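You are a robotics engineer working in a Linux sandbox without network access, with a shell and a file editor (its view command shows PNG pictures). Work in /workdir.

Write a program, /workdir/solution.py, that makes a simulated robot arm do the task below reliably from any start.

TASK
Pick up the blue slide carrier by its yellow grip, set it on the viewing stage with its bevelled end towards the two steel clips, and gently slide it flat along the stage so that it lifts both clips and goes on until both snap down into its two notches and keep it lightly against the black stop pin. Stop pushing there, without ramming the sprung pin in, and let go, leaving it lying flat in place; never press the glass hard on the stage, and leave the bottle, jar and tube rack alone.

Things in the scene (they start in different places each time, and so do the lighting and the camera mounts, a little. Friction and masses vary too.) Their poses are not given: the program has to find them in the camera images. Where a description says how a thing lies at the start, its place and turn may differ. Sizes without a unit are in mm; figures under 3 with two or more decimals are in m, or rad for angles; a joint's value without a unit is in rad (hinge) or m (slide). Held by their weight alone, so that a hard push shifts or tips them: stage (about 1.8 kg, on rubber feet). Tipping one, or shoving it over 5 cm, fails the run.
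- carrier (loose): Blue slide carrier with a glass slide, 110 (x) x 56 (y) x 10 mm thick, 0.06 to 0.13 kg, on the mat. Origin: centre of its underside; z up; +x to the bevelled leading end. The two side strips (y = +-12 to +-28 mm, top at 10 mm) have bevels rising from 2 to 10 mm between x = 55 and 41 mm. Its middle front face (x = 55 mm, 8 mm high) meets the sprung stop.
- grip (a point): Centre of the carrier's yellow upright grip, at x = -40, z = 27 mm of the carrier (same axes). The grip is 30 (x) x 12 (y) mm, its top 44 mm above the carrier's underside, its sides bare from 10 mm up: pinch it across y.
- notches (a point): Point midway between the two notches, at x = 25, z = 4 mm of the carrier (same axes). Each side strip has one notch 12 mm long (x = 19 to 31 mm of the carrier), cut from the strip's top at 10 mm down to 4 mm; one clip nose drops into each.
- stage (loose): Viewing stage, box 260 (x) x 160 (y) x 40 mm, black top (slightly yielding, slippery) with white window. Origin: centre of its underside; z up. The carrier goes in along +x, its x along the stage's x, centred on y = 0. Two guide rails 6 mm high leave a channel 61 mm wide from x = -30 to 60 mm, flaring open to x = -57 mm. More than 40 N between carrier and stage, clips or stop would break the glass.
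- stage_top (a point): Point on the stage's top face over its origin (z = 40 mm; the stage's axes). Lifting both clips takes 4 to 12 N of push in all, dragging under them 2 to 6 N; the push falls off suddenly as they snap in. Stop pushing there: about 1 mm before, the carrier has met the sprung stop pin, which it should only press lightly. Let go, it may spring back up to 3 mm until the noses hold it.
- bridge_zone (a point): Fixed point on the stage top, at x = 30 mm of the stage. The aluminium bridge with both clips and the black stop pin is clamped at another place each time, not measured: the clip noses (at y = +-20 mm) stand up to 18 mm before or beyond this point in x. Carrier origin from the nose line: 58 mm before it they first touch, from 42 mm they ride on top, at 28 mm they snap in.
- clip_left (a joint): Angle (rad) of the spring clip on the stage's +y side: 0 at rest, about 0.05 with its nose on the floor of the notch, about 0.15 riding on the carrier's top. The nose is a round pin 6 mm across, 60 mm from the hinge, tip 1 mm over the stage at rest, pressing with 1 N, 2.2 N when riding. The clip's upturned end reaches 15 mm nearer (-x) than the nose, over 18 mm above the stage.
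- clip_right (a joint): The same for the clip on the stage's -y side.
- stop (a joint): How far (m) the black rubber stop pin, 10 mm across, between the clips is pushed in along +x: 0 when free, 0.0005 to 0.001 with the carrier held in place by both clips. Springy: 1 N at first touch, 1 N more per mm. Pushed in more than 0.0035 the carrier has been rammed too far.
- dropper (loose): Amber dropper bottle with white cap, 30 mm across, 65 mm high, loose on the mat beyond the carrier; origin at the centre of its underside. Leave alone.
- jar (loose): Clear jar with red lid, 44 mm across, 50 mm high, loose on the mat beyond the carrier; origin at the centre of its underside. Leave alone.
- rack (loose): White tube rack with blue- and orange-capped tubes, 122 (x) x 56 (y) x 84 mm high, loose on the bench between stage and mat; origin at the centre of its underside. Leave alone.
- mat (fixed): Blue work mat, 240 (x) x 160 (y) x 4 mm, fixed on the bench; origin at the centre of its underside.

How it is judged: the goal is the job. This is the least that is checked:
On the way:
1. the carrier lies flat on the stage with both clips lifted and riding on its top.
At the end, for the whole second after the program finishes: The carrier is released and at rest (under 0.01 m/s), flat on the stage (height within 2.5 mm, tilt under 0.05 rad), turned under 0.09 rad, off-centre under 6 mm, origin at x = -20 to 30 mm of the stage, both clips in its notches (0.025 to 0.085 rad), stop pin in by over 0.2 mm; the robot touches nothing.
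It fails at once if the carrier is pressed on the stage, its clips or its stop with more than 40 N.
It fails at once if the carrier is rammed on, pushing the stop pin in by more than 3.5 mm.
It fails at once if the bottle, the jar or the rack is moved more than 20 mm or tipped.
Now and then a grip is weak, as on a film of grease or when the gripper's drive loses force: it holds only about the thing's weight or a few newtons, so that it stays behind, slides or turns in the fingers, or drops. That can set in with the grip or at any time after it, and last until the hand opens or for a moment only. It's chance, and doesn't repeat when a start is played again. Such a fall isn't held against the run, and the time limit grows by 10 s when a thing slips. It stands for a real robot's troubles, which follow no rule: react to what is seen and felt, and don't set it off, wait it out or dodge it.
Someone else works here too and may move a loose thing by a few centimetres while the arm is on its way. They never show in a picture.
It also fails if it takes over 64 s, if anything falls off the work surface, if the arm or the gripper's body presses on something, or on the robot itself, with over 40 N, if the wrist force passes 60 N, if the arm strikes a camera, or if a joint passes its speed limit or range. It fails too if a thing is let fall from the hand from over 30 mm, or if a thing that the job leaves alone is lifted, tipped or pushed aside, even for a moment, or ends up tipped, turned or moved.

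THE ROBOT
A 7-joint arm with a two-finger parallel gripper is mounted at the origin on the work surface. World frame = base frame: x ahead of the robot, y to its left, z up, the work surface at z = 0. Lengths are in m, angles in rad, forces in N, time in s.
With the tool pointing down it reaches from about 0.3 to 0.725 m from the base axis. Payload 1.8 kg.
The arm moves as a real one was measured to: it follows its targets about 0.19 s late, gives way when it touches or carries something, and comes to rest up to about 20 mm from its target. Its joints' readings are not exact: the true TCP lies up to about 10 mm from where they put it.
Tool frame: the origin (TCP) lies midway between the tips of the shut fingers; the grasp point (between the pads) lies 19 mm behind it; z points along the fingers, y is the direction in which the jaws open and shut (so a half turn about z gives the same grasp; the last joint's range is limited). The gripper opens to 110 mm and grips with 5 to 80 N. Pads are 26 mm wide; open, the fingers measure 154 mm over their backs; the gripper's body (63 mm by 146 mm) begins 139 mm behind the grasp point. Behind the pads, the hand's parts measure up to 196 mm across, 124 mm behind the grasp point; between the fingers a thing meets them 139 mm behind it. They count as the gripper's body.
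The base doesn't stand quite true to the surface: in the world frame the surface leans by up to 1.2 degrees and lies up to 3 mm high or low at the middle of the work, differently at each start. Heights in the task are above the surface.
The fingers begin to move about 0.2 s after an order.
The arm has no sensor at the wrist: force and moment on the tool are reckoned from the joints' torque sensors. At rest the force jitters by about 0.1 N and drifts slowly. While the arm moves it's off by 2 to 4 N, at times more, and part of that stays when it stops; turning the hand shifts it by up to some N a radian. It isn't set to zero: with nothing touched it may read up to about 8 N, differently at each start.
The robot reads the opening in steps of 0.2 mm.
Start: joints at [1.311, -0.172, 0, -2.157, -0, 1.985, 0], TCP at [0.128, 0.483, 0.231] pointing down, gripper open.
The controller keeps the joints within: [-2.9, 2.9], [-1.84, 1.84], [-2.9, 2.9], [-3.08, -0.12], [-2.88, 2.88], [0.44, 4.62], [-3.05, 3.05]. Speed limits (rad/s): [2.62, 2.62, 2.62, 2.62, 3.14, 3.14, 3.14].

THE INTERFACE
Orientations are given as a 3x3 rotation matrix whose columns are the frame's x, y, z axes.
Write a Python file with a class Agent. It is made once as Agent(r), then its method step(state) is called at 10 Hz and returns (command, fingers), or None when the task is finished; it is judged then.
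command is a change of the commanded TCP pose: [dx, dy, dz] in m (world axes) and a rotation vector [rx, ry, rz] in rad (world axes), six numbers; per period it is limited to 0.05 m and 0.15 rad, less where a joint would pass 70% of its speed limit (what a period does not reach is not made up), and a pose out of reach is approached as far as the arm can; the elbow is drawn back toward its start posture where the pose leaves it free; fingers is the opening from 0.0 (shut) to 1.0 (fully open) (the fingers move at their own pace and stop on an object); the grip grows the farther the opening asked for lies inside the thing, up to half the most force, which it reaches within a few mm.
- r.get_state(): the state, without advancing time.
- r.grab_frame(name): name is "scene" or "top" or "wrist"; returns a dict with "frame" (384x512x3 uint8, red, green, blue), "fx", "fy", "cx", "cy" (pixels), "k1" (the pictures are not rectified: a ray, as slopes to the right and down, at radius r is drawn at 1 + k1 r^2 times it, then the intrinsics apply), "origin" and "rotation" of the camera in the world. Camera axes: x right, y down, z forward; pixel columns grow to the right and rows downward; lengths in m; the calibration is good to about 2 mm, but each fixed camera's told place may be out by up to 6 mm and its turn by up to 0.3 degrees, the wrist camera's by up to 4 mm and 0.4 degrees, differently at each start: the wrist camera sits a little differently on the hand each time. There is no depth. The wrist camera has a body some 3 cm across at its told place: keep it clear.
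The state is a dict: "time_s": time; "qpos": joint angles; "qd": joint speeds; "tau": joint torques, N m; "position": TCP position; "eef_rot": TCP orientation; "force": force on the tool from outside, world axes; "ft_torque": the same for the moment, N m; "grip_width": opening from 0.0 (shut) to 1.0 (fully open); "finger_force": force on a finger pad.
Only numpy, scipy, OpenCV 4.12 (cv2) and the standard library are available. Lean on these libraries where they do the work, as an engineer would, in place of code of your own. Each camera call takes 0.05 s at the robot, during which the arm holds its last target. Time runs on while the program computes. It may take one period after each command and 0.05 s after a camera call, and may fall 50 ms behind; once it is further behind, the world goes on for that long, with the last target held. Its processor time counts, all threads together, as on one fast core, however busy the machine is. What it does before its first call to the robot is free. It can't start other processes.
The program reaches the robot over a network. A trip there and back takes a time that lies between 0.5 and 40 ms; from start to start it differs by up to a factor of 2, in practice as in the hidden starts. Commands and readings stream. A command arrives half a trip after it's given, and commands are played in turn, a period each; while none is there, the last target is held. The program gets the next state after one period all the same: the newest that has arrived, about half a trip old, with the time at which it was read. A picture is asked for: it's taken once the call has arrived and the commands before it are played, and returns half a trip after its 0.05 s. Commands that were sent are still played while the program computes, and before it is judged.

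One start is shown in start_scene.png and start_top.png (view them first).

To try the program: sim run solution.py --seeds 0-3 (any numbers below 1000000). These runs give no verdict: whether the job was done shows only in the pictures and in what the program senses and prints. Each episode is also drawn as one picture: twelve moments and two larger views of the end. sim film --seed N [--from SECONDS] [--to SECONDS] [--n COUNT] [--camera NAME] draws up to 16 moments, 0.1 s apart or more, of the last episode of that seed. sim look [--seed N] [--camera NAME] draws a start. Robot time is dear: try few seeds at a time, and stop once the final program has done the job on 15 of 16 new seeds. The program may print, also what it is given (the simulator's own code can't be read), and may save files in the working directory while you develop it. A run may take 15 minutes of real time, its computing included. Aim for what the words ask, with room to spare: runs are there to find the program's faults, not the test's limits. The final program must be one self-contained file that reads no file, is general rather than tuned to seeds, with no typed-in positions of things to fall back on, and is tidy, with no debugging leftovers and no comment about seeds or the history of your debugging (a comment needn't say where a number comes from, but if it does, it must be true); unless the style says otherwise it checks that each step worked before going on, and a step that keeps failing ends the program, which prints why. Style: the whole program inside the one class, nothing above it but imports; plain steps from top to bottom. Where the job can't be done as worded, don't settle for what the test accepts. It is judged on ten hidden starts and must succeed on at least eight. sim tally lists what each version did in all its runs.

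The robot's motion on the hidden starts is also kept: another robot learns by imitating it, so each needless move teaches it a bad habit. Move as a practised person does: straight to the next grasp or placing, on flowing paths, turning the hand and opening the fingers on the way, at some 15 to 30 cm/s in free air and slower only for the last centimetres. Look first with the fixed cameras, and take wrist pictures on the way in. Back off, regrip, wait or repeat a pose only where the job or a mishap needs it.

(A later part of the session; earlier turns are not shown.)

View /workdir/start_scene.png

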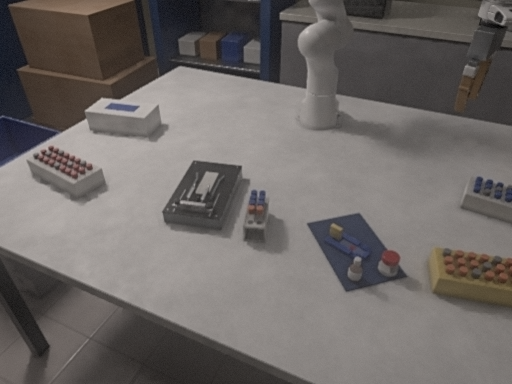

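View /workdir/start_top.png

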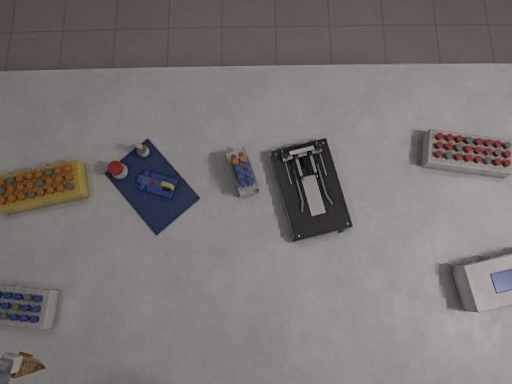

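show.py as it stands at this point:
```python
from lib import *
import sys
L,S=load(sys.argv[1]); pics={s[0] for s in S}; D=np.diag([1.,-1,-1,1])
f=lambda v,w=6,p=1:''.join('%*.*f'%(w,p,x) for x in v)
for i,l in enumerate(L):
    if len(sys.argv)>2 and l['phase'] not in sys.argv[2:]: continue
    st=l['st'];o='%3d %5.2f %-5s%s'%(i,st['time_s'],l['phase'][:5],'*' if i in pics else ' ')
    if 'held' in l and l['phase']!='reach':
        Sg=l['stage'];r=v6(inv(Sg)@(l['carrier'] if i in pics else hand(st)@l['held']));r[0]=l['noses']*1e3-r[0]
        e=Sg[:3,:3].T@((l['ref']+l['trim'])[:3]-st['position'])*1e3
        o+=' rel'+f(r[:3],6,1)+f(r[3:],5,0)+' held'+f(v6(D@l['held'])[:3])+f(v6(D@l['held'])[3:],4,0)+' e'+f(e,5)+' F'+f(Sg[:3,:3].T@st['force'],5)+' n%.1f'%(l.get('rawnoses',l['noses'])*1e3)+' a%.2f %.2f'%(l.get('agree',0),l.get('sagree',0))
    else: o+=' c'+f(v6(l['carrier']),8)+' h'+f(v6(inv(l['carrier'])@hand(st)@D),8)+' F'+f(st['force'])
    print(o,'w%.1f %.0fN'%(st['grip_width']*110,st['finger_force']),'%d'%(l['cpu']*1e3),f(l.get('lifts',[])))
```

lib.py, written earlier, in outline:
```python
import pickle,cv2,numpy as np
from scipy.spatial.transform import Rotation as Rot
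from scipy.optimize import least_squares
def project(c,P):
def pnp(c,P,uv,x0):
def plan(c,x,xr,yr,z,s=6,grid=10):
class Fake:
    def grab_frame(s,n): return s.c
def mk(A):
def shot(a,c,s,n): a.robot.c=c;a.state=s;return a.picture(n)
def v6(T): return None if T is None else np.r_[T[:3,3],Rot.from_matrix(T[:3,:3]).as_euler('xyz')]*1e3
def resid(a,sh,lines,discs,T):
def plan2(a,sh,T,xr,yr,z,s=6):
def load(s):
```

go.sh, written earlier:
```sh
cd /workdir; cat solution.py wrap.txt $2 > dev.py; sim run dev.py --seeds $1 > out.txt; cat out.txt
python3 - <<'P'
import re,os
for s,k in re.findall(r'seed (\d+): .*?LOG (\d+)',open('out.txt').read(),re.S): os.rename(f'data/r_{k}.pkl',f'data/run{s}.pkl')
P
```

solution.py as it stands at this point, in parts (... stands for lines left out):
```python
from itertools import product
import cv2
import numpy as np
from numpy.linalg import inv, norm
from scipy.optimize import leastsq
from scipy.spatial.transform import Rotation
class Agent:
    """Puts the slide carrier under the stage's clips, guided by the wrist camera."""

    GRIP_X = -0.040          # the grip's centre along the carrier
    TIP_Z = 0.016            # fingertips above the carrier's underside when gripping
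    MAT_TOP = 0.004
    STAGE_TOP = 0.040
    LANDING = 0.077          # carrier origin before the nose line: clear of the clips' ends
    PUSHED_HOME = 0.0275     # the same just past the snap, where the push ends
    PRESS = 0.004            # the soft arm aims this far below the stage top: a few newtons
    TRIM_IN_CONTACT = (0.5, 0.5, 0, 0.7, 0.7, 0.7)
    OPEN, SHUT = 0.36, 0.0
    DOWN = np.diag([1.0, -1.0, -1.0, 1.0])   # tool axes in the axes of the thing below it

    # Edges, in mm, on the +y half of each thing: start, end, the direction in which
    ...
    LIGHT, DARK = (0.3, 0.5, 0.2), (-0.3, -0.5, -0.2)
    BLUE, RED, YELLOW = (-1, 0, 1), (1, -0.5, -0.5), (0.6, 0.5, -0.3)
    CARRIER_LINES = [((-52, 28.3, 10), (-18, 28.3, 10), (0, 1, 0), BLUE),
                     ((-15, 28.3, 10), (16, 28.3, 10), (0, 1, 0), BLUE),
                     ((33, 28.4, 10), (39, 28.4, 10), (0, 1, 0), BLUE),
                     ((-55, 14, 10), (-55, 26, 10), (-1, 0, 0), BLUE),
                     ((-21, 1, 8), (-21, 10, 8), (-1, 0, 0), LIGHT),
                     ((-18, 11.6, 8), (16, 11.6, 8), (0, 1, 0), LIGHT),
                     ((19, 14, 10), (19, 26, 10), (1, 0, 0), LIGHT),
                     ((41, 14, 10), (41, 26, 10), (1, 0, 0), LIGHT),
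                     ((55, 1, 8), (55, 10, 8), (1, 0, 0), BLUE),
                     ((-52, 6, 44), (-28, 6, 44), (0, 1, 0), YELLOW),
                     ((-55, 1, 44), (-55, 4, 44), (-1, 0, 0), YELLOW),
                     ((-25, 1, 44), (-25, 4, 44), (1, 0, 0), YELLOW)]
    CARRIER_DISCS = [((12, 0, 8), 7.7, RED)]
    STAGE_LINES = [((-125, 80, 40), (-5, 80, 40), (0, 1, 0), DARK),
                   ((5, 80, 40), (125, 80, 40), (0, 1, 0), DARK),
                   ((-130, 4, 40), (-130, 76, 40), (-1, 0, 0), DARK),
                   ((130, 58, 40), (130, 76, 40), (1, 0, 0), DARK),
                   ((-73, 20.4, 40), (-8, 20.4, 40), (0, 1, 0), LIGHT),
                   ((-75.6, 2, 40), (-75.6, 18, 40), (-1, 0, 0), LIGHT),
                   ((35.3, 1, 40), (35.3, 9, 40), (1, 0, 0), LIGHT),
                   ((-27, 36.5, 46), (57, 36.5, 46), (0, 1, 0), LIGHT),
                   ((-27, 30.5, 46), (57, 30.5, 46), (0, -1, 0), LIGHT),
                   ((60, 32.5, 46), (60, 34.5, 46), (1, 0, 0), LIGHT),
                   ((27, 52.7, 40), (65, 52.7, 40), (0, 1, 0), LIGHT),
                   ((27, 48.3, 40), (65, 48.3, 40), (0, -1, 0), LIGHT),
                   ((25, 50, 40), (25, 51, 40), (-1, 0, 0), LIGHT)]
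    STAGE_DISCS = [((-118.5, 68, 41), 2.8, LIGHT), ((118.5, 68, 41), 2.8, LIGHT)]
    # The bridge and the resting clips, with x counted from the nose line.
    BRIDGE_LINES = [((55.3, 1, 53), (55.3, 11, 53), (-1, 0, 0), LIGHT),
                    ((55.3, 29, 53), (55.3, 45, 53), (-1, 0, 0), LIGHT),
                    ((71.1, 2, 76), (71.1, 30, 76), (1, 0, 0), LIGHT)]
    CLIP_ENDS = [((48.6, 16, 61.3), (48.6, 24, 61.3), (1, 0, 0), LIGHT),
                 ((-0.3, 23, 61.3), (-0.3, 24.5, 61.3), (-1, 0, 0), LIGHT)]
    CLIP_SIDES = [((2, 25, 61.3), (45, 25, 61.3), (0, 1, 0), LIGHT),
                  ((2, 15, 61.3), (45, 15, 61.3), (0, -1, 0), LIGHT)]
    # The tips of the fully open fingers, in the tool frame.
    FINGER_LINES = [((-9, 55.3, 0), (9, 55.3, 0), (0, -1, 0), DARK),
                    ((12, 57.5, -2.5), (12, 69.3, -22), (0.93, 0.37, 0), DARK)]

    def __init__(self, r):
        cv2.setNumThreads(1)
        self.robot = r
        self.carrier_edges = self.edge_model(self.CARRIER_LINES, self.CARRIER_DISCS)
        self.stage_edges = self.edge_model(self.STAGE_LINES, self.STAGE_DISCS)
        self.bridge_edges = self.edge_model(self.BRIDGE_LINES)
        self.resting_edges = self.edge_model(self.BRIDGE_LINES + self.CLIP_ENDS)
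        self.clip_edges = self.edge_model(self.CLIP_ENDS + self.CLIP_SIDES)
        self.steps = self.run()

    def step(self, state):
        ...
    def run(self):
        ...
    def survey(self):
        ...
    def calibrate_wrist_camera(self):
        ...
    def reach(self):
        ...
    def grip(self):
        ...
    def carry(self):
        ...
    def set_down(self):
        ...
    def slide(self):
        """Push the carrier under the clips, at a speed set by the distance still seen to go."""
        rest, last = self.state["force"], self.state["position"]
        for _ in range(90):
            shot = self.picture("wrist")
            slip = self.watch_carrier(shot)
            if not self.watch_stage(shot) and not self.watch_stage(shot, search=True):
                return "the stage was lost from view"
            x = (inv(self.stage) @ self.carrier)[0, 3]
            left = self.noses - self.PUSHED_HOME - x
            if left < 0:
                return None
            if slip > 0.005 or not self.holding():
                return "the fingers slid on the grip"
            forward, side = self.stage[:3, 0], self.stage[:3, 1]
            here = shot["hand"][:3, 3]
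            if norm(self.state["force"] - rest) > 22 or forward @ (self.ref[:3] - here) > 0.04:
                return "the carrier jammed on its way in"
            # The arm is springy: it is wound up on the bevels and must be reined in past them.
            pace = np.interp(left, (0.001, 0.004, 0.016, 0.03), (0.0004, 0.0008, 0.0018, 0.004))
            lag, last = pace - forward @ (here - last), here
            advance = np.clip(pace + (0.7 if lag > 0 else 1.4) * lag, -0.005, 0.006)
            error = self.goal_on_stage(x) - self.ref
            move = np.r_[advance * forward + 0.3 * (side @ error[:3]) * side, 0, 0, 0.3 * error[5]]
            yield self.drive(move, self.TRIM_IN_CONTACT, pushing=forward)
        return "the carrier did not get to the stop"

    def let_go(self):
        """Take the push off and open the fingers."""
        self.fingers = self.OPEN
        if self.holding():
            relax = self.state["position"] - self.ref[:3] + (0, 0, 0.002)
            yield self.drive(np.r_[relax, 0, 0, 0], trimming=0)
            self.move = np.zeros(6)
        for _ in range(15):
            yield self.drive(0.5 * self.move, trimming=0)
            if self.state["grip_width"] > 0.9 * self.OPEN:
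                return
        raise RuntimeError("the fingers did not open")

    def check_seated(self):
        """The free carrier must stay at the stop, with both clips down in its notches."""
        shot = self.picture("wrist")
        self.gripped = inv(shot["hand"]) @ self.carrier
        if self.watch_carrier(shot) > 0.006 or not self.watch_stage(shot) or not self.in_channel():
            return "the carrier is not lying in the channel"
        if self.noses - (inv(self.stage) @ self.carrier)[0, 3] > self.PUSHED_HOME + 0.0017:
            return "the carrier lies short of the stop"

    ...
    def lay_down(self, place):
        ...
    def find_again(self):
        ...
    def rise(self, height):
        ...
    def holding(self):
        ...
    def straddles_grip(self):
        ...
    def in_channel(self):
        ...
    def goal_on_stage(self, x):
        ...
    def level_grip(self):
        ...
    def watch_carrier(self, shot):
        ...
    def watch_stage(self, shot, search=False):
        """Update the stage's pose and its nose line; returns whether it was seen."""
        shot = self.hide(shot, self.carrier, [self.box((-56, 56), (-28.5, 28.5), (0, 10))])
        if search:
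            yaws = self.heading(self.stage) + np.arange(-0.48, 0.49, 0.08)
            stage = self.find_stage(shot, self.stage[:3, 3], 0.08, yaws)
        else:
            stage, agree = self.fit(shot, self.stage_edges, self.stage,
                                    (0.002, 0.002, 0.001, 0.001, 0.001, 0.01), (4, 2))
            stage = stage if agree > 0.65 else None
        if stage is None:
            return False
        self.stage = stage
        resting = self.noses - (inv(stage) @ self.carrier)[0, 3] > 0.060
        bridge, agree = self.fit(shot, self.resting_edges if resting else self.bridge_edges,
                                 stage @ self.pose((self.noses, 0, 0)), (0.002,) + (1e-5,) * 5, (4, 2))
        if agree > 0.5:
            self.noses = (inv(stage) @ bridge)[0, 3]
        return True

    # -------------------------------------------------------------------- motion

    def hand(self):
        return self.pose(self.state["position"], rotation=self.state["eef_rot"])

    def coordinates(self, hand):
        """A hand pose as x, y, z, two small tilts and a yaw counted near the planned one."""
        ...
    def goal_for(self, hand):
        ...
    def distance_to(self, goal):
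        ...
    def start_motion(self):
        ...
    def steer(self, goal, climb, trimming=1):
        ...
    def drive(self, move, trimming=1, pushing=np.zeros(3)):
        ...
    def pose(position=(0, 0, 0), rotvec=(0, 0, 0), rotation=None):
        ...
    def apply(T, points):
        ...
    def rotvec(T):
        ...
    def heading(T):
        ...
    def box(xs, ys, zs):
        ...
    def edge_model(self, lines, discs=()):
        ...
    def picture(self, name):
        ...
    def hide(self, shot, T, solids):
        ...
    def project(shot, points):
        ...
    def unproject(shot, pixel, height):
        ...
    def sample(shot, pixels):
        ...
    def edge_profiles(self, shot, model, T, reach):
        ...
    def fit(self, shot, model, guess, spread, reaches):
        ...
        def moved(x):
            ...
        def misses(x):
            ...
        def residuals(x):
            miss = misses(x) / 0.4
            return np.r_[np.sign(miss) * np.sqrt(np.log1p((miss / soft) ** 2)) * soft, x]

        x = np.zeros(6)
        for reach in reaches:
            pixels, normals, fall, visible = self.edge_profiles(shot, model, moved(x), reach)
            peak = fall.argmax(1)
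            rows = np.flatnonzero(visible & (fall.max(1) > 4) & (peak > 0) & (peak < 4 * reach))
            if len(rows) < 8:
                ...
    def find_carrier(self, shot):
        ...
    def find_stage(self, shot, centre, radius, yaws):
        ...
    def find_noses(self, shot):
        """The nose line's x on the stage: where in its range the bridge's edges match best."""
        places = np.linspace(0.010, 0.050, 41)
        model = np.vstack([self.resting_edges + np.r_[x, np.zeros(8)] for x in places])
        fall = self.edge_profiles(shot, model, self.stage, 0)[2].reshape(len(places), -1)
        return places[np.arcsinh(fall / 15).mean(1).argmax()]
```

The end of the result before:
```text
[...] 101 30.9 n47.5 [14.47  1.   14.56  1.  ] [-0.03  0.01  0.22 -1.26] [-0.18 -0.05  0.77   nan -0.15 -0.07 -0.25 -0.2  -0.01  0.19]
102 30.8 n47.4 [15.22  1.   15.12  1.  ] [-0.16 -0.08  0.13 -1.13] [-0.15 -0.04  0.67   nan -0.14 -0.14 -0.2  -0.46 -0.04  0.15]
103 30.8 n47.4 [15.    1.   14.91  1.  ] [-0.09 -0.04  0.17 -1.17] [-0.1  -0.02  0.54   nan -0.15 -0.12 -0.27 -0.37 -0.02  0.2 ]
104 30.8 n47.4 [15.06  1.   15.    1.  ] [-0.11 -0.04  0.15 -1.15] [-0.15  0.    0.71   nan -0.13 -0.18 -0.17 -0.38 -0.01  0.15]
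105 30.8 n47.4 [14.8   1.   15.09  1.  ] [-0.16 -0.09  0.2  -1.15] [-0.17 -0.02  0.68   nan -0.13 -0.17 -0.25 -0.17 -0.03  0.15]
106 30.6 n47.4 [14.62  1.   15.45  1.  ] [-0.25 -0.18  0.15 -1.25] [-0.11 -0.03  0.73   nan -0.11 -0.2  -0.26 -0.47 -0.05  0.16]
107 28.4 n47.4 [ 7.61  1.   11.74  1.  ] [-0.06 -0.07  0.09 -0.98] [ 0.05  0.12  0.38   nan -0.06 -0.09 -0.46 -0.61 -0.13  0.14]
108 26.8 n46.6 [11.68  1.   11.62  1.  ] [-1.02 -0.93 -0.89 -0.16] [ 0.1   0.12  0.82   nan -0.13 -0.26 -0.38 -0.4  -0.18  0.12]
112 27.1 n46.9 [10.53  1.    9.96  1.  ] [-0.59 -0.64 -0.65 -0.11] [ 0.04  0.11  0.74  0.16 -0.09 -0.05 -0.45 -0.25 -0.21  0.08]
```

```bash
cd /workdir; cat > ed.py <<'E'
s=open('/workdir/solution.py').read()
def rep(a,b):
    global s
    assert a in s,a
    s=s.replace(a,b)
def cut(a,b,new):
    global s
    i=s.index(a);j=s.index(b,i);s=s[:i]+new+s[j:]
def save(): open('/workdir/solution.py','w').write(s)
E
python3 - <<'E'
from ed import *
cut('    BRIDGE_LINES =','    # The tips of','''    BRIDGE_LINES = [((55.3, 1, 53), (55.3, 11, 53), (-1, 0, 0), LIGHT),
                    ((55.3, 29, 53), (55.3, 45, 53), (-1, 0, 0), LIGHT)]
    CROSSBAR_LINES = [((71.1, 2, 76), (71.1, 30, 76), (1, 0, 0), LIGHT)]
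    CLIP_LINES = [((48.5, 15.7, 61.3), (48.5, 17, 61.3), (1, 0, 0), LIGHT),
                  ((48.5, 23, 61.3), (48.5, 24.3, 61.3), (1, 0, 0), LIGHT),
                  ((-0.2, 15.7, 61.3), (-0.2, 17, 61.3), (-1, 0, 0), LIGHT),
                  ((-0.2, 23, 61.3), (-0.2, 24.3, 61.3), (-1, 0, 0), LIGHT)]
''')
rep('''self.edge_model(self.BRIDGE_LINES + self.CLIP_ENDS)''','self.edge_model(self.BRIDGE_LINES + self.CLIP_LINES)')
rep('self.edge_model(self.CLIP_ENDS + self.CLIP_SIDES)','self.edge_model(self.CLIP_LINES)')
rep('''        model = np.vstack([self.resting_edges + np.r_''','''        edges = np.vstack([self.resting_edges, self.edge_model(self.CROSSBAR_LINES)])
        model = np.vstack([edges + np.r_''')
cut('    PUSHED_HOME =','    PRESS =','''    SNAP = 0.028             # the same where the noses drop into the notches
    FARTHEST = 0.026         # the same where the push ends even if they have not
''')
rep('''        self.steps = self.run()''','''        self.riding = np.array([0.15, 0.15])   # clip angles as seen on the carrier's top
        self.steps = self.run()''')
cut('            left = self.noses - self.PUSHED_HOME','            if slip >','''            gap = self.noses - x
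            if 0.0315 < gap < 0.040:
                self.riding += 0.6 * np.nan_to_num(self.clip_angles(shot) - self.riding)
            if gap < self.FARTHEST or (gap < self.SNAP and self.clips_dropped(shot)):
                return None
''')
cut('            if norm(self.state["force"] - rest) > 22','            error = self.goal_on_stage(x)','''            lead = forward @ (self.sent[:3, 3] - here)
            if norm(self.state["force"] - rest) > 22 or lead > 0.045:
                return "the carrier jammed on its way in"
            # The arm is springy: it winds up on the bevels and must be reined in past them.
            pace = np.interp(gap, (0.028, 0.032, 0.044, 0.058), (0.0005, 0.0009, 0.0018, 0.0035))
            lag, last = pace - forward @ (here - last), here
            advance = np.clip(pace + (0.6 if lag > 0 else 1.0) * lag, min(0, 0.010 - lead), 0.005)
''')
cut('        if self.noses - (inv(self.stage) @ self.carrier)[0, 3] > self.PUSHED','\n    # ---','''        if self.noses - (inv(self.stage) @ self.carrier)[0, 3] > self.SNAP + 0.001:
            return "the carrier lies short of the stop"
        if not self.clips_dropped(shot):
            return "the clips are not both down in the notches"
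        return None
''')
rep('self.ref[:3] + (0, 0, 0.002)','self.ref[:3] - 0.5 * self.trim[:3] + (0, 0, 0.002)')
rep('''    # -------------------------------------------------------------------- motion''','''    def clip_angles(self, shot):
        """Each clip's angle about its hinge, from the ends of its leaf; NaN if not seen."""
        hinge = np.array([0.060, 0, 0.050])
        level = self.stage @ self.pose(hinge + (self.noses, 0, 0))
        angles = []
        for leaf in np.split(self.clip_edges - np.r_[hinge, np.zeros(6)], 2):
            clip, agree = self.fit(shot, leaf, level @ self.pose(rotvec=(0, 0.1, 0)),
                                   (0, 0, 0, 0, 0.1, 0), (3, 2))
            angles.append(self.rotvec(inv(level) @ clip)[1] if agree >= 0.5 else np.nan)
        return np.array(angles)

    def clips_dropped(self, shot):
        return (self.riding - self.clip_angles(shot) > 0.055).all()

    # -------------------------------------------------------------------- motion''')
rep('(0.002,) + (1e-5,) * 5','(0.002, 0, 0, 0, 0, 0)')
rep('if len(rows) < 8:','if len(rows) < 4 * np.count_nonzero(spread):')
save()
w=open('wrap.txt').read()
w=w.replace("    def step(s, st):","""    def clip_angles(s, shot):
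        a=super().clip_angles(shot); s.lifts=a*100; return a
    def check_seated(s):
        o=super().check_seated(); r=inv(s.stage)@s.carrier
        g=[(l['noses']-(inv(l['stage'])@l['carrier'])[0,3])*1e3 for l in s.log if l['phase'] in('slide','let_go')]
        print('END t%.1f gap %.1f mingap %.1f y %.1f z %.1f yaw %.3f nose %.1f'%(s.state['time_s'],(s.noses-r[0,3])*1e3,min(g),r[1,3]*1e3,r[2,3]*1e3,s.heading(r),s.noses*1e3),'ride',s.riding.round(3),'clips',np.round(getattr(s,'lifts',0),1)); return o
    def step(s, st):""")
open('wrap.txt','w').write(w)
E
sed -i 's/; cat out.txt/; grep -v drawn out.txt | sed "s,(forces.*limit),," | grep -v "printed:\\|LOG"/' go.sh
bash go.sh 5-8; python3 show.py 5 slide let_go| cut -c1-60,95-;python3 show.py 6 slide let_go| cut -c1-60,95-
```

```text
seed 5: ran (15.82 s)
  peaks : {'wrist_N': 10.45, 'joint_speed': 0.24}
    END t13.8 gap 27.8 mingap 27.1 y 0.8 z 41.1 yaw -0.013 nose 14.3 ride [0.143 0.139] clips [5.9 5.4]
    Done: the carrier is seated under both clips.
seed 6: ran (16.41 s)
  peaks : {'wrist_N': 8.92, 'joint_speed': 0.31}
    END t14.4 gap 27.4 mingap 26.9 y 0.0 z 40.4 yaw 0.012 nose 29.7 ride [0.157 0.154] clips [8.6 8.3]
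    Done: the carrier is seated under both clips.
seed 7: ran (16.62 s)
  peaks : {'wrist_N': 10.52, 'joint_speed': 0.35}
    END t14.7 gap 27.5 mingap 27.0 y -0.6 z 40.9 yaw 0.002 nose 13.1 ride [0.161 0.159] clips [8.7 8.3]
    Done: the carrier is seated under both clips.
seed 8: ran (16.37 s)
  peaks : {'wrist_N': 7.22, 'joint_speed': 0.41}; upsets: ['stage was moved 16 mm at 7.7 s']
    END t14.4 gap 28.0 mingap 27.4 y -0.1 z 39.3 yaw 0.003 nose 22.0 ride [0.155 0.156] clips [6.7 6.1]
    Done: the carrier is seated under both clips.
4 run
 81  9.44 slide* rel  76.7  -0.4  40.9    3   -1   -0 held  2 -1.7 -4.4 F  2.6 -2.9  5.6 n14.2 a0.86 0.94 w9.9 40N 62 
 82  9.67 slide* rel  76.8  -0.4  40.8    4   -2    0 held  2 -1.6 -4.3 F  2.0 -2.9  7.8 n14.3 a0.85 0.94 w9.9 40N 31 
 83  9.82 slide* rel  75.7  -0.1  41.0    3   -4    1 held  3 -1.8 -4.4 F  2.3 -2.0  3.8 n14.3 a0.85 0.94 w9.9 40N 18 
 84  9.98 slide* rel  73.1   1.1  41.2    3   -6    5 held  9 -2.9 -4.5 F  2.4 -3.5  1.5 n14.3 a0.85 0.95 w9.9 40N 29 
 85 10.14 slide* rel  68.3   2.0  41.4    3   -8    9 held  3 -3.7 -4.6 F  2.6 -2.2  0.6 n14.4 a0.85 0.97 w9.9 40N 26 
 86 10.31 slide* rel  62.3   1.9  41.6    1  -11   12 held  0 -3.7 -4.7 F  3.0 -3.3  2.8 n13.9 a0.85 0.96 w9.9 40N 18 
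 87 10.47 slide* rel  58.2   1.3  41.7    1  -13   14 held  9 -3.1 -4.7 F  1.2 -0.6  3.1 n13.9 a0.83 0.97 w9.9 40N 26 
 88 10.63 slide* rel  56.9   0.9  41.6    1  -14   15 held  7 -2.7 -4.6 F -0.6 -0.9  3.8 n13.9 a0.86 0.99 w9.9 40N 21 
 89 10.79 slide* rel  56.2   0.6  41.3    1  -13   14 held  5 -2.4 -4.5 F -2.0 -1.4  6.1 n13.9 a0.87 0.99 w9.9 40N 26 
 90 10.95 slide* rel  55.9   0.6  41.2    4   -8   14 held  1 -2.3 -4.5 F -3.3 -1.7  6.3 n13.9 a0.88 0.99 w9.9 40N 25 
 91 11.12 slide* rel  54.3   0.4  40.9    7   -2   11 held  8 -2.3 -4.5 F -3.8 -2.2  4.8 n13.9 a0.84 0.97 w9.9 40N 23 
 92 11.28 slide* rel  51.1   0.1  40.8    8    2    9 held  5 -2.1 -4.5 F -4.3 -2.3  5.6 n14.1 a0.82 0.99 w9.9 40N 22 
 93 11.44 slide* rel  48.1  -0.1  40.7   10    5    7 held  0 -2.0 -4.5 F -4.6 -1.3  6.0 n14.1 a0.80 1.00 w9.9 40N 23 
 94 11.60 slide* rel  45.7  -0.2  40.6   10    6    6 held  3 -2.0 -4.5 F -5.4 -0.9  6.0 n14.1 a0.82 1.00 w9.9 40N 22 
 95 11.76 slide* rel  44.3  -0.3  40.6   11    6    3 held  7 -2.0 -4.6 F -8.1 -2.6  6.4 n14.2 a0.81 1.00 w9.9 40N 17 
 96 11.93 slide* rel  43.1  -0.3  40.6   11    6    1 held  7 -2.1 -4.5 F -6.7 -2.3  5.0 n14.1 a0.80 1.00 w9.9 40N 17 
 97 12.09 slide* rel  38.9  -0.1  40.8   11    4    2 held  8 -2.4 -4.5 F -2.3 -3.0  3.7 n14.2 a0.79 1.00 w9.9 40N 25   15.3  14.3
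 98 12.26 slide* rel  33.7   0.2  40.9    9    1    1 held  7 -2.7 -4.6 F -1.9 -3.5  5.3 n14.2 a0.81 1.00 w9.9 40N 25   14.7  13.8
 99 12.42 slide* rel  32.3   0.3  41.0    9    0    1 held  6 -2.9 -4.6 F -2.7 -3.4  3.8 n14.3 a0.84 1.00 w9.9 40N 24   14.3  14.3
100 12.57 slide* rel  32.3   0.3  41.0   10   -0    0 held  1 -2.9 -4.5 F -3.2 -2.9  4.8 n14.2 a0.82 1.00 w9.9 40N 27   14.4  14.2
101 12.73 slide* rel  32.3   0.3  41.0   11   -1    0 held  6 -3.0 -4.5 F -3.6 -3.1  5.8 n14.3 a0.85 1.00 w9.9 40N 29   14.5  14.1
102 12.90 slide* rel  32.3   0.3  41.0   11   -1   -2 held  9 -3.0 -4.5 F -3.2 -3.5  4.6 n14.3 a0.84 1.00 w9.9 40N 30   14.3  14.1
103 13.07 slide* rel  31.9   0.3  41.0   12   -1   -2 held  8 -3.2 -4.6 F -2.8 -3.8  3.6 n14.3 a0.82 1.00 w9.9 40N 32   14.2  13.7
104 13.22 slide* rel  30.1   0.6  41.0   12   -2   -0 held  9 -3.5 -4.6 F  0.2 -4.3  2.2 n14.4 a0.82 1.00 w9.9 40N 24   14.2  13.7
105 13.38 let_g* rel  27.1   0.8  41.1   11   -5   -2 held  9 -1.6  2.0 F -1.4 -3.0  5.1 n14.3 a0.83 1.00 w9.9 40N 32    6.0   5.4
106 13.54 let_g  rel  27.1   0.8  41.1   11   -5   -3 held  0 -1.6  2.1 F -1.9 -3.1  5.1 n14.3 a0.83 1.00 w9.9 40N 1    6.0   5.4
107 13.64 let_g  rel  27.1   0.8  41.1   11   -5   -3 held  0 -1.6  2.0 F -0.8 -3.4  3.4 n14.3 a0.83 1.00 w9.9 40N 1    6.0   5.4
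108 13.74 let_g  rel  26.9   1.3  41.1   12   -5   -3 held  7 -2.1  2.1 F  2.6 -4.6 -2.0 n14.3 a0.83 1.00 w30.5 0N 1    6.0   5.4
 89 10.33 slide* rel  74.9   0.4  40.6   -1   -2   -1 held  8 -0.8 -4.0 F  0.0 -1.8  3.6 n30.2 a0.92 0.99 w9.9 40N 47 
 90 10.56 slide* rel  74.6   0.5  40.6   -1   -3   -2 held  4 -1.1 -4.0 F -0.6 -1.8  3.8 n30.1 a0.94 1.00 w9.9 40N 39 
 91 10.72 slide* rel  74.0   0.4  40.6   -1   -5   -2 held  6 -1.0 -3.9 F -2.4 -1.3  4.9 n30.3 a0.96 1.00 w9.9 40N 20 
 92 10.88 slide* rel  71.7  -0.1  40.6   -0   -6   -7 held  0 -0.6 -3.9 F -1.8 -1.0  3.4 n30.1 a0.97 1.00 w9.9 40N 25 
 93 11.03 slide* rel  67.1  -0.4  40.7    0   -8   -8 held  6 -0.2 -3.8 F -2.0 -2.0  3.6 n30.2 a0.98 1.00 w9.9 40N 29 
 94 11.19 slide* rel  60.8  -0.2  40.8    0  -10  -11 held  4 -0.4 -3.8 F  1.2 -1.8  3.1 n29.6 a0.99 1.00 w9.9 40N 21 
 95 11.35 slide* rel  56.4   0.2  40.8    1  -13  -12 held  0 -1.0 -3.7 F -0.5 -2.5  4.4 n29.4 a0.99 1.00 w9.9 40N 21 
 96 11.52 slide* rel  55.5   0.5  40.7    1  -13  -11 held  4 -1.4 -3.8 F -3.2 -2.3  5.6 n29.4 a0.98 1.00 w9.9 40N 26 
 97 11.68 slide* rel  55.5   0.6  40.7   -0  -12  -13 held  3 -1.6 -3.8 F -4.4 -3.0  6.0 n29.4 a0.99 0.99 w9.9 40N 22 
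 98 11.85 slide* rel  54.9   0.7  40.5   -2   -8  -13 held  1 -1.9 -3.8 F -5.2 -1.8  5.4 n29.6 a0.96 1.00 w9.9 40N 28 
 99 12.02 slide* rel  51.9   1.1  40.4   -4   -4  -10 held  6 -2.3 -3.8 F -6.9 -0.2  6.1 n29.4 a0.96 1.00 w9.9 40N 17 
100 12.18 slide* rel  48.1   1.3  40.3   -5   -0   -4 held  3 -2.6 -3.7 F -7.2 -2.6  4.6 n29.2 a0.95 0.97 w9.9 40N 18 
101 12.35 slide* rel  45.6   1.5  40.2   -6    2   -2 held  0 -2.8 -3.7 F -7.5 -3.6  8.2 n29.5 a0.93 0.97 w9.9 40N 20 
102 12.51 slide* rel  44.1   1.5  40.2   -7    3   -2 held  4 -3.0 -3.7 F -6.6 -2.5  8.3 n29.6 a0.93 0.98 w9.9 40N 18 
103 12.67 slide* rel  43.3   1.5  40.2   -7    4   -2 held  9 -3.2 -3.7 F -6.5 -3.2  6.7 n29.5 a0.94 0.97 w9.9 40N 21 
104 12.82 slide* rel  41.6   1.4  40.2   -7    3   -0 held  1 -3.3 -3.7 F -4.8 -1.2  3.2 n29.5 a0.96 0.96 w9.9 40N 16 
105 12.98 slide* rel  36.4   0.9  40.3   -6    1   -3 held  5 -2.9 -3.6 F -3.6 -0.1  3.7 n30.1 a0.97 0.98 w9.9 40N 24   15.1  15.5
106 13.14 slide* rel  32.3   0.7  40.4   -6   -2   -1 held  2 -2.8 -3.6 F -3.0 -0.9  3.5 n29.9 a0.94 0.98 w9.9 40N 29   16.1  15.4
107 13.30 slide* rel  31.3   0.6  40.4   -6   -2   -2 held  1 -2.8 -3.5 F -0.9 -1.3  3.1 n29.9 a0.94 0.97 w9.9 40N 25   16.1  15.4
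108 13.47 slide* rel  31.3   0.6  40.4   -6   -2   -1 held  4 -2.9 -3.5 F -0.9 -1.3  3.2 n29.9 a0.92 0.97 w9.9 40N 22   16.1  15.4
109 13.63 slide* rel  31.3   0.6  40.4   -6   -2   -2 held  6 -2.9 -3.6 F -1.2 -2.0  3.4 n29.8 a0.94 0.97 w9.9 40N 21   16.1  15.4
110 13.80 slide* rel  30.3   0.5  40.5   -6   -3   -1 held  2 -2.8 -3.5 F -1.7 -2.0  3.5 n29.8 a0.94 0.96 w9.9 40N 20   16.1  15.4
111 13.97 let_g* rel  26.9  -0.0  40.5   -6   -5    3 held  2 -1.2  2.0 F -3.8 -2.4  4.3 n29.8 a0.98 0.98 w9.9 40N 26    9.5   8.9
112 14.13 let_g  rel  26.9   0.0  40.5   -6   -5    3 held  2 -1.2  2.0 F -3.7 -2.5  4.0 n29.8 a0.98 0.98 w9.9 40N 0    9.5   8.9
113 14.23 let_g  rel  26.9   0.1  40.5   -6   -5    3 held  3 -1.3  2.0 F -3.0 -3.4  3.7 n29.8 a0.98 0.98 w9.9 40N 1    9.5   8.9
114 14.33 let_g  rel  27.0   0.3  40.5   -6   -5    3 held  3 -1.5  2.0 F  0.7 -1.0 -0.4 n29.8 a0.98 0.98 w30.5 0N 0    9.5   8.9
```

```bash
cd /workdir; cat > m8.py <<'E'
from lib import *
from solution import Agent
import sys
a=mk(Agent);LI=a.LIGHT
leaf=np.split(a.edge_model([((2,25,61.3),(45,25,61.3),(0,1,0),LI),((2,15,61.3),(45,15,61.3),(0,-1,0),LI)]),2)
for s in sys.argv[1:]:
  L,S=load(s);R=[]
  for i,n,c,st in S:
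    l=L[i]
    if n!='wrist' or l['phase'] not in('slide','let_go','rise'): continue
    d=(l['noses']-(inv(l['stage'])@l['carrier'])[0,3])*1e3
    a.mount=l['mount'];sh=shot(a,c,st,n);B=l['stage']@a.pose((l['noses'],0,0));o=[]
    for m in leaf:
        F,ag=a.fit(sh,m,B,(0,.003,0,0,0,.1),(4,2)); o.append(a.heading(inv(B)@F))
    R.append((d,(o[1]-o[0])*195/40))
  R=np.array(R);r0=np.median(R[(R[:,0]>57)&(R[:,0]<70),1]);r1=np.median(R[(R[:,0]>31)&(R[:,0]<40),1])
  print(s,'rest %.3f ride %.3f end %.3f -> scaled %.3f'%(r0,r1,R[-1,1],.15*(R[-1,1]-r0)/(r1-r0)))
E
python3 m8.py 0 1 5 6 7 8; python3 show.py 8 carry set_down | cut -c1-150
```

```text
0 rest -0.017 ride 0.065 end 0.043 -> scaled 0.111
1 rest 0.020 ride 0.181 end 0.035 -> scaled 0.014
5 rest -0.053 ride 0.102 end 0.067 -> scaled 0.116
6 rest 0.017 ride 0.105 end -0.014 -> scaled -0.054
7 rest -0.041 ride 0.186 end 0.063 -> scaled 0.069
8 rest -0.022 ride 0.108 end 0.050 -> scaled 0.083
 46  4.97 carry* rel  93.3-319.0   7.0   -6  -10  922 held  41.4   0.3 -13.4  -0   0  -3 e  0.2 -1.4 12.4 F -2.4  0.9  4.6 n21.0 a0.84 0.98 w9.9 40N 1
 47  5.14 carry* rel  92.8-318.7   7.4   -7  -14  925 held  41.5   0.3 -13.3  -0   0  -1 e -1.1 -1.6 19.9 F -1.3  0.2  3.7 n21.0 a0.85 0.98 w9.9 40N 1
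 48  5.31 carry  rel  92.4-319.0   9.1   -9  -12  931 held  41.5   0.3 -13.3  -0   0  -1 e -2.5 -1.0 27.2 F -0.6 -1.0 -0.1 n21.0 a0.85 0.98 w9.9 40N 1
 49  5.41 carry* rel  91.1-319.8  12.6  -14  -10  931 held  41.5   0.4 -13.3  -0   0  -3 e -4.5 -0.1 39.0 F -1.4 -0.0  1.1 n21.0 a0.86 0.98 w9.9 40N 1
 50  5.57 carry  rel  88.0-321.9  21.7  -27   -6  931 held  41.5   0.4 -13.3  -0   0  -3 e -8.1  2.4 52.1 F  0.0  2.9 -2.1 n21.0 a0.86 0.98 w9.9 40N 1
 51  5.67 carry* rel  88.1-321.9  30.2  -29   -5  932 held  41.5   0.3 -13.3  -0   0  -3 e -8.4  2.5 69.6 F -0.7 -0.2 -1.5 n21.0 a0.87 0.98 w9.9 40N 1
 52  5.83 carry  rel  90.2-319.9  50.4  -24   -5  931 held  41.5   0.3 -13.3  -0   0  -3 e -6.4  8.5 73.3 F -0.4  0.6 -1.0 n21.0 a0.87 0.98 w9.9 40N 1
 53  5.92 carry  rel  90.7-318.7  67.8  -23   -7  930 held  41.5   0.3 -13.3  -0   0  -3 e -6.0 23.0 78.0 F -0.9  0.5 -1.2 n21.0 a0.87 0.98 w9.9 40N 1
 54  6.03 carry  rel  90.7-316.4  89.2  -20   -8  921 held  41.5   0.3 -13.3  -0   0  -3 e -5.8 42.3 73.6 F -0.0  0.2 -2.2 n21.0 a0.87 0.98 w9.9 40N 0
 55  6.12 carry* rel  88.9-308.9 115.4  -18  -12  892 held  41.5   0.3 -13.3  -0   0  -3 e -6.4 59.6 58.9 F -0.6 -1.6 -0.2 n21.0 a0.70 0.98 w9.9 40N 2
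 56  6.28 carry  rel  85.1-287.3 148.7  -16  -18  836 held  41.5   0.3 -13.3  -0   0  -3 e -8.5 61.9 25.2 F -2.2  2.0  2.0 n21.0 a0.70 0.98 w9.9 40N 1
 57  6.38 carry  rel  82.0-272.0 163.4  -15  -22  794 held  41.5   0.3 -13.3  -0   0  -3 e-10.2 73.1  3.9 F -0.8  0.3  1.3 n21.0 a0.70 0.98 w9.9 40N 1
 58  6.48 carry  rel  78.8-253.2 170.7  -11  -22  736 held  41.5   0.3 -13.3  -0   0  -3 e-11.5 80.8 -7.3 F -1.2 -2.4  1.7 n21.0 a0.70 0.98 w9.9 40N 1
 59  6.58 carry* rel  76.7-226.9 170.1   -4  -19  673 held  41.3   0.2 -13.3  -0   0   5 e-11.9 82.8 -8.2 F -1.2 -1.1  1.7 n21.0 a0.58 0.98 w9.9 40N 1
 60  6.74 carry  rel  79.4-185.6 161.1   16   -3  583 held  41.3   0.2 -13.3  -0   0   5 e -7.1 63.9  0.1 F -0.4  3.5  0.1 n21.0 a0.58 0.98 w9.9 40N 1
 61  6.84 carry  rel  80.7-164.7 156.5   22    5  528 held  41.3   0.2 -13.3  -0   0   5 e -4.6 69.0  4.2 F -1.1  0.2  0.1 n21.0 a0.58 0.98 w9.9 40N 1
 62  6.94 carry  rel  80.4-144.9 154.4   23   10  460 held  41.3   0.2 -13.3  -0   0   5 e -3.4 74.5  6.2 F -1.7  0.3  0.1 n21.0 a0.58 0.98 w9.9 40N 1
 63  7.04 carry* rel  79.5-120.4 154.0   21   13  382 held  41.1   0.1 -13.4   0   0   6 e -2.9 77.1  6.5 F -1.1  2.7 -0.8 n21.0 a0.82 0.98 w9.9 40N 1
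 64  7.20 carry  rel  78.7 -83.3 155.1   16   14  286 held  41.1   0.1 -13.4   0   0   6 e -2.2 57.6  5.2 F -1.2  2.9 -0.3 n21.0 a0.82 0.98 w9.9 40N 1
 65  7.30 carry  rel  79.1 -64.3 155.9   13   15  230 held  41.1   0.1 -13.4   0   0   6 e -1.0 55.2 -2.0 F -1.6  1.1 -0.0 n21.0 a0.82 0.98 w9.9 40N 1
 66  7.40 carry  rel  79.3 -46.4 156.2    9   15  165 held  41.1   0.1 -13.4   0   0   6 e -0.0 47.5-14.3 F -2.6  1.8  3.5 n21.0 a0.82 0.98 w9.9 40N 1
 67  7.50 carry* rel  83.3 -25.9 151.6   20   16   78 held  41.3   0.0 -13.3  -0   0  -1 e  0.8 31.9-26.4 F  0.3  1.9  2.4 n22.1 a0.77 1.00 w9.9 40N 4
 68  7.66 carry  rel  85.0  -3.2 144.6   17   12   17 held  41.3   0.0 -13.3  -0   0  -1 e  5.7  3.3-37.0 F -0.6  5.9  1.6 n22.1 a0.77 1.00 w9.9 40N 1
 69  7.76 carry* rel  86.8   3.6 136.6   15   28   -6 held  41.0  -0.0 -13.3   0  19  -0 e  9.6 -5.9-39.5 F -1.7  5.3  1.6 n22.1 a0.84 0.11 w9.9 40N 2
 70  7.92 carry  rel  85.8   2.6 118.6    7   23  -16 held  41.0  -0.0 -13.3   0  19  -0 e 10.4 -7.0-22.6 F -0.9  4.5  2.3 n22.1 a0.84 0.11 w9.9 40N 1
 71  8.02 carry* rel  97.7 -11.7 104.7    2   26  -14 held  41.0   0.0 -13.3   0  19   2 e  9.8 -5.7-20.7 F -1.8  4.3  2.4 n22.9 a0.84 1.00 w9.9 40N 5
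 72  8.18 carry  rel  95.0 -12.9  93.4   -4   23   -6 held  41.0   0.0 -13.3   0  19   2 e 10.7 -0.4-12.0 F -0.7  3.5  1.4 n22.9 a0.84 1.00 w9.9 40N 0
 73  8.28 carry* rel  91.9 -13.6  89.2   -4   15   -6 held  41.1  -0.0 -13.3   0  19   2 e 15.2  5.9 -4.7 F -0.8  5.8  0.9 n22.6 a0.85 0.99 w9.9 40N 3
 74  8.44 carry  rel  89.4 -12.7  83.4   -2    4   -6 held  41.1  -0.0 -13.3   0  19   2 e 15.2  7.9  3.6 F -1.5  4.4  2.2 n22.6 a0.85 0.99 w9.9 40N 1
 75  8.54 carry* rel  88.3 -11.2  81.5   -1    2   -6 held  41.1   0.0 -13.3   0  19   3 e 15.7  7.4  4.1 F -2.0  3.7  3.0 n22.5 a0.90 0.99 w9.9 40N 2
 76  8.71 carry  rel  84.8  -5.3  83.5   -1   -3   -3 held  41.1   0.0 -13.3   0  19   3 e 13.4  2.6 -4.5 F -1.0  4.2  1.1 n22.5 a0.90 0.99 w9.9 40N 1
 77  8.81 carry* rel  82.9  -2.2  85.0   -0   -7   -1 held  41.0  -0.0 -13.3   0  18   3 e 12.2  0.4-14.0 F -1.4  4.5  1.5 n22.7 a0.89 1.00 w9.9 40N 3
 78  8.97 carry  rel  82.1  -0.3  82.0   -1   -5    0 held  41.0  -0.0 -13.3   0  18   3 e 12.2 -1.7-18.3 F  0.6  3.9  1.8 n22.7 a0.89 1.00 w9.9 40N 1
 79  9.07 carry* rel  81.6  -0.2  77.0   -1   -4   -0 held  41.0   0.0 -13.3   0  18   2 e 12.6 -1.9-19.8 F -1.2  2.4  3.3 n22.7 a0.88 1.00 w9.9 40N 2
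 80  9.24 carry  rel  80.2  -0.4  66.6   -1   -1   -0 held  41.0   0.0 -13.3   0  18   2 e 11.8 -1.7-13.1 F -1.5  4.2  1.4 n22.7 a0.88 1.00 w9.9 40N 1
 81  9.34 carry* rel  79.5  -1.2  60.3   -0    1    2 held  41.2   0.0 -13.3   0  18   4 e 12.1 -1.5 -9.2 F -1.6  5.4  2.1 n22.7 a0.91 0.98 w9.9 40N 2
 82  9.51 carry  rel  78.7  -1.2  53.1    0    3    2 held  41.2   0.0 -13.3   0  18   4 e 11.4 -0.8 -1.7 F -2.4  6.2  0.5 n22.7 a0.91 0.98 w9.9 40N 1
 83  9.61 carry* rel  78.4  -1.3  50.3    0    4   -1 held  41.2   0.1 -13.3  -0  18   2 e 11.4 -0.8  1.3 F -0.6  5.3  0.1 n22.9 a0.84 1.00 w9.9 40N 1
 84  9.78 set_d  rel  77.6  -0.8  49.2    0    3   -1 held  41.2   0.1 -13.3  -0  18   2 e 10.8 -1.1 -0.5 F -0.9  3.9  2.3 n22.9 a0.84 1.00 w9.9 40N 2
 85  9.88 set_d  rel  77.2  -0.4  49.6    0    2   -2 held  41.2   0.1 -13.3  -0  18   2 e 10.4 -1.4 -3.8 F -1.0  4.8  2.0 n22.9 a0.84 1.00 w9.9 40N 1
 86  9.97 set_d* rel  76.2  -0.1  49.5    0    0   -4 held  41.3   0.2 -13.3  -0  18  -0 e  9.4 -1.7 -6.8 F -1.9  4.5  2.1 n22.7 a0.91 0.98 w9.9 40N 4
 87 10.14 set_d  rel  75.4   0.2  47.4   -0   -1   -3 held  41.3   0.2 -13.3  -0  18  -0 e  8.4 -2.0 -7.0 F -3.3  3.8  2.0 n22.7 a0.91 0.98 w9.9 40N 1
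 88 10.24 set_d* rel  75.0  -0.1  45.1   -0   -1   -1 held  41.2   0.1 -13.2  -0  18   2 e  7.8 -1.8 -6.7 F -1.8  3.9  2.0 n22.5 a0.91 0.99 w9.9 40N 2
 89 10.41 set_d  rel  74.7  -0.0  41.3   -0    0   -0 held  41.2   0.1 -13.2  -0  18   2 e  7.2 -1.8 -4.0 F -1.7  3.8  1.7 n22.5 a0.91 0.99 w9.9 40N 1
```

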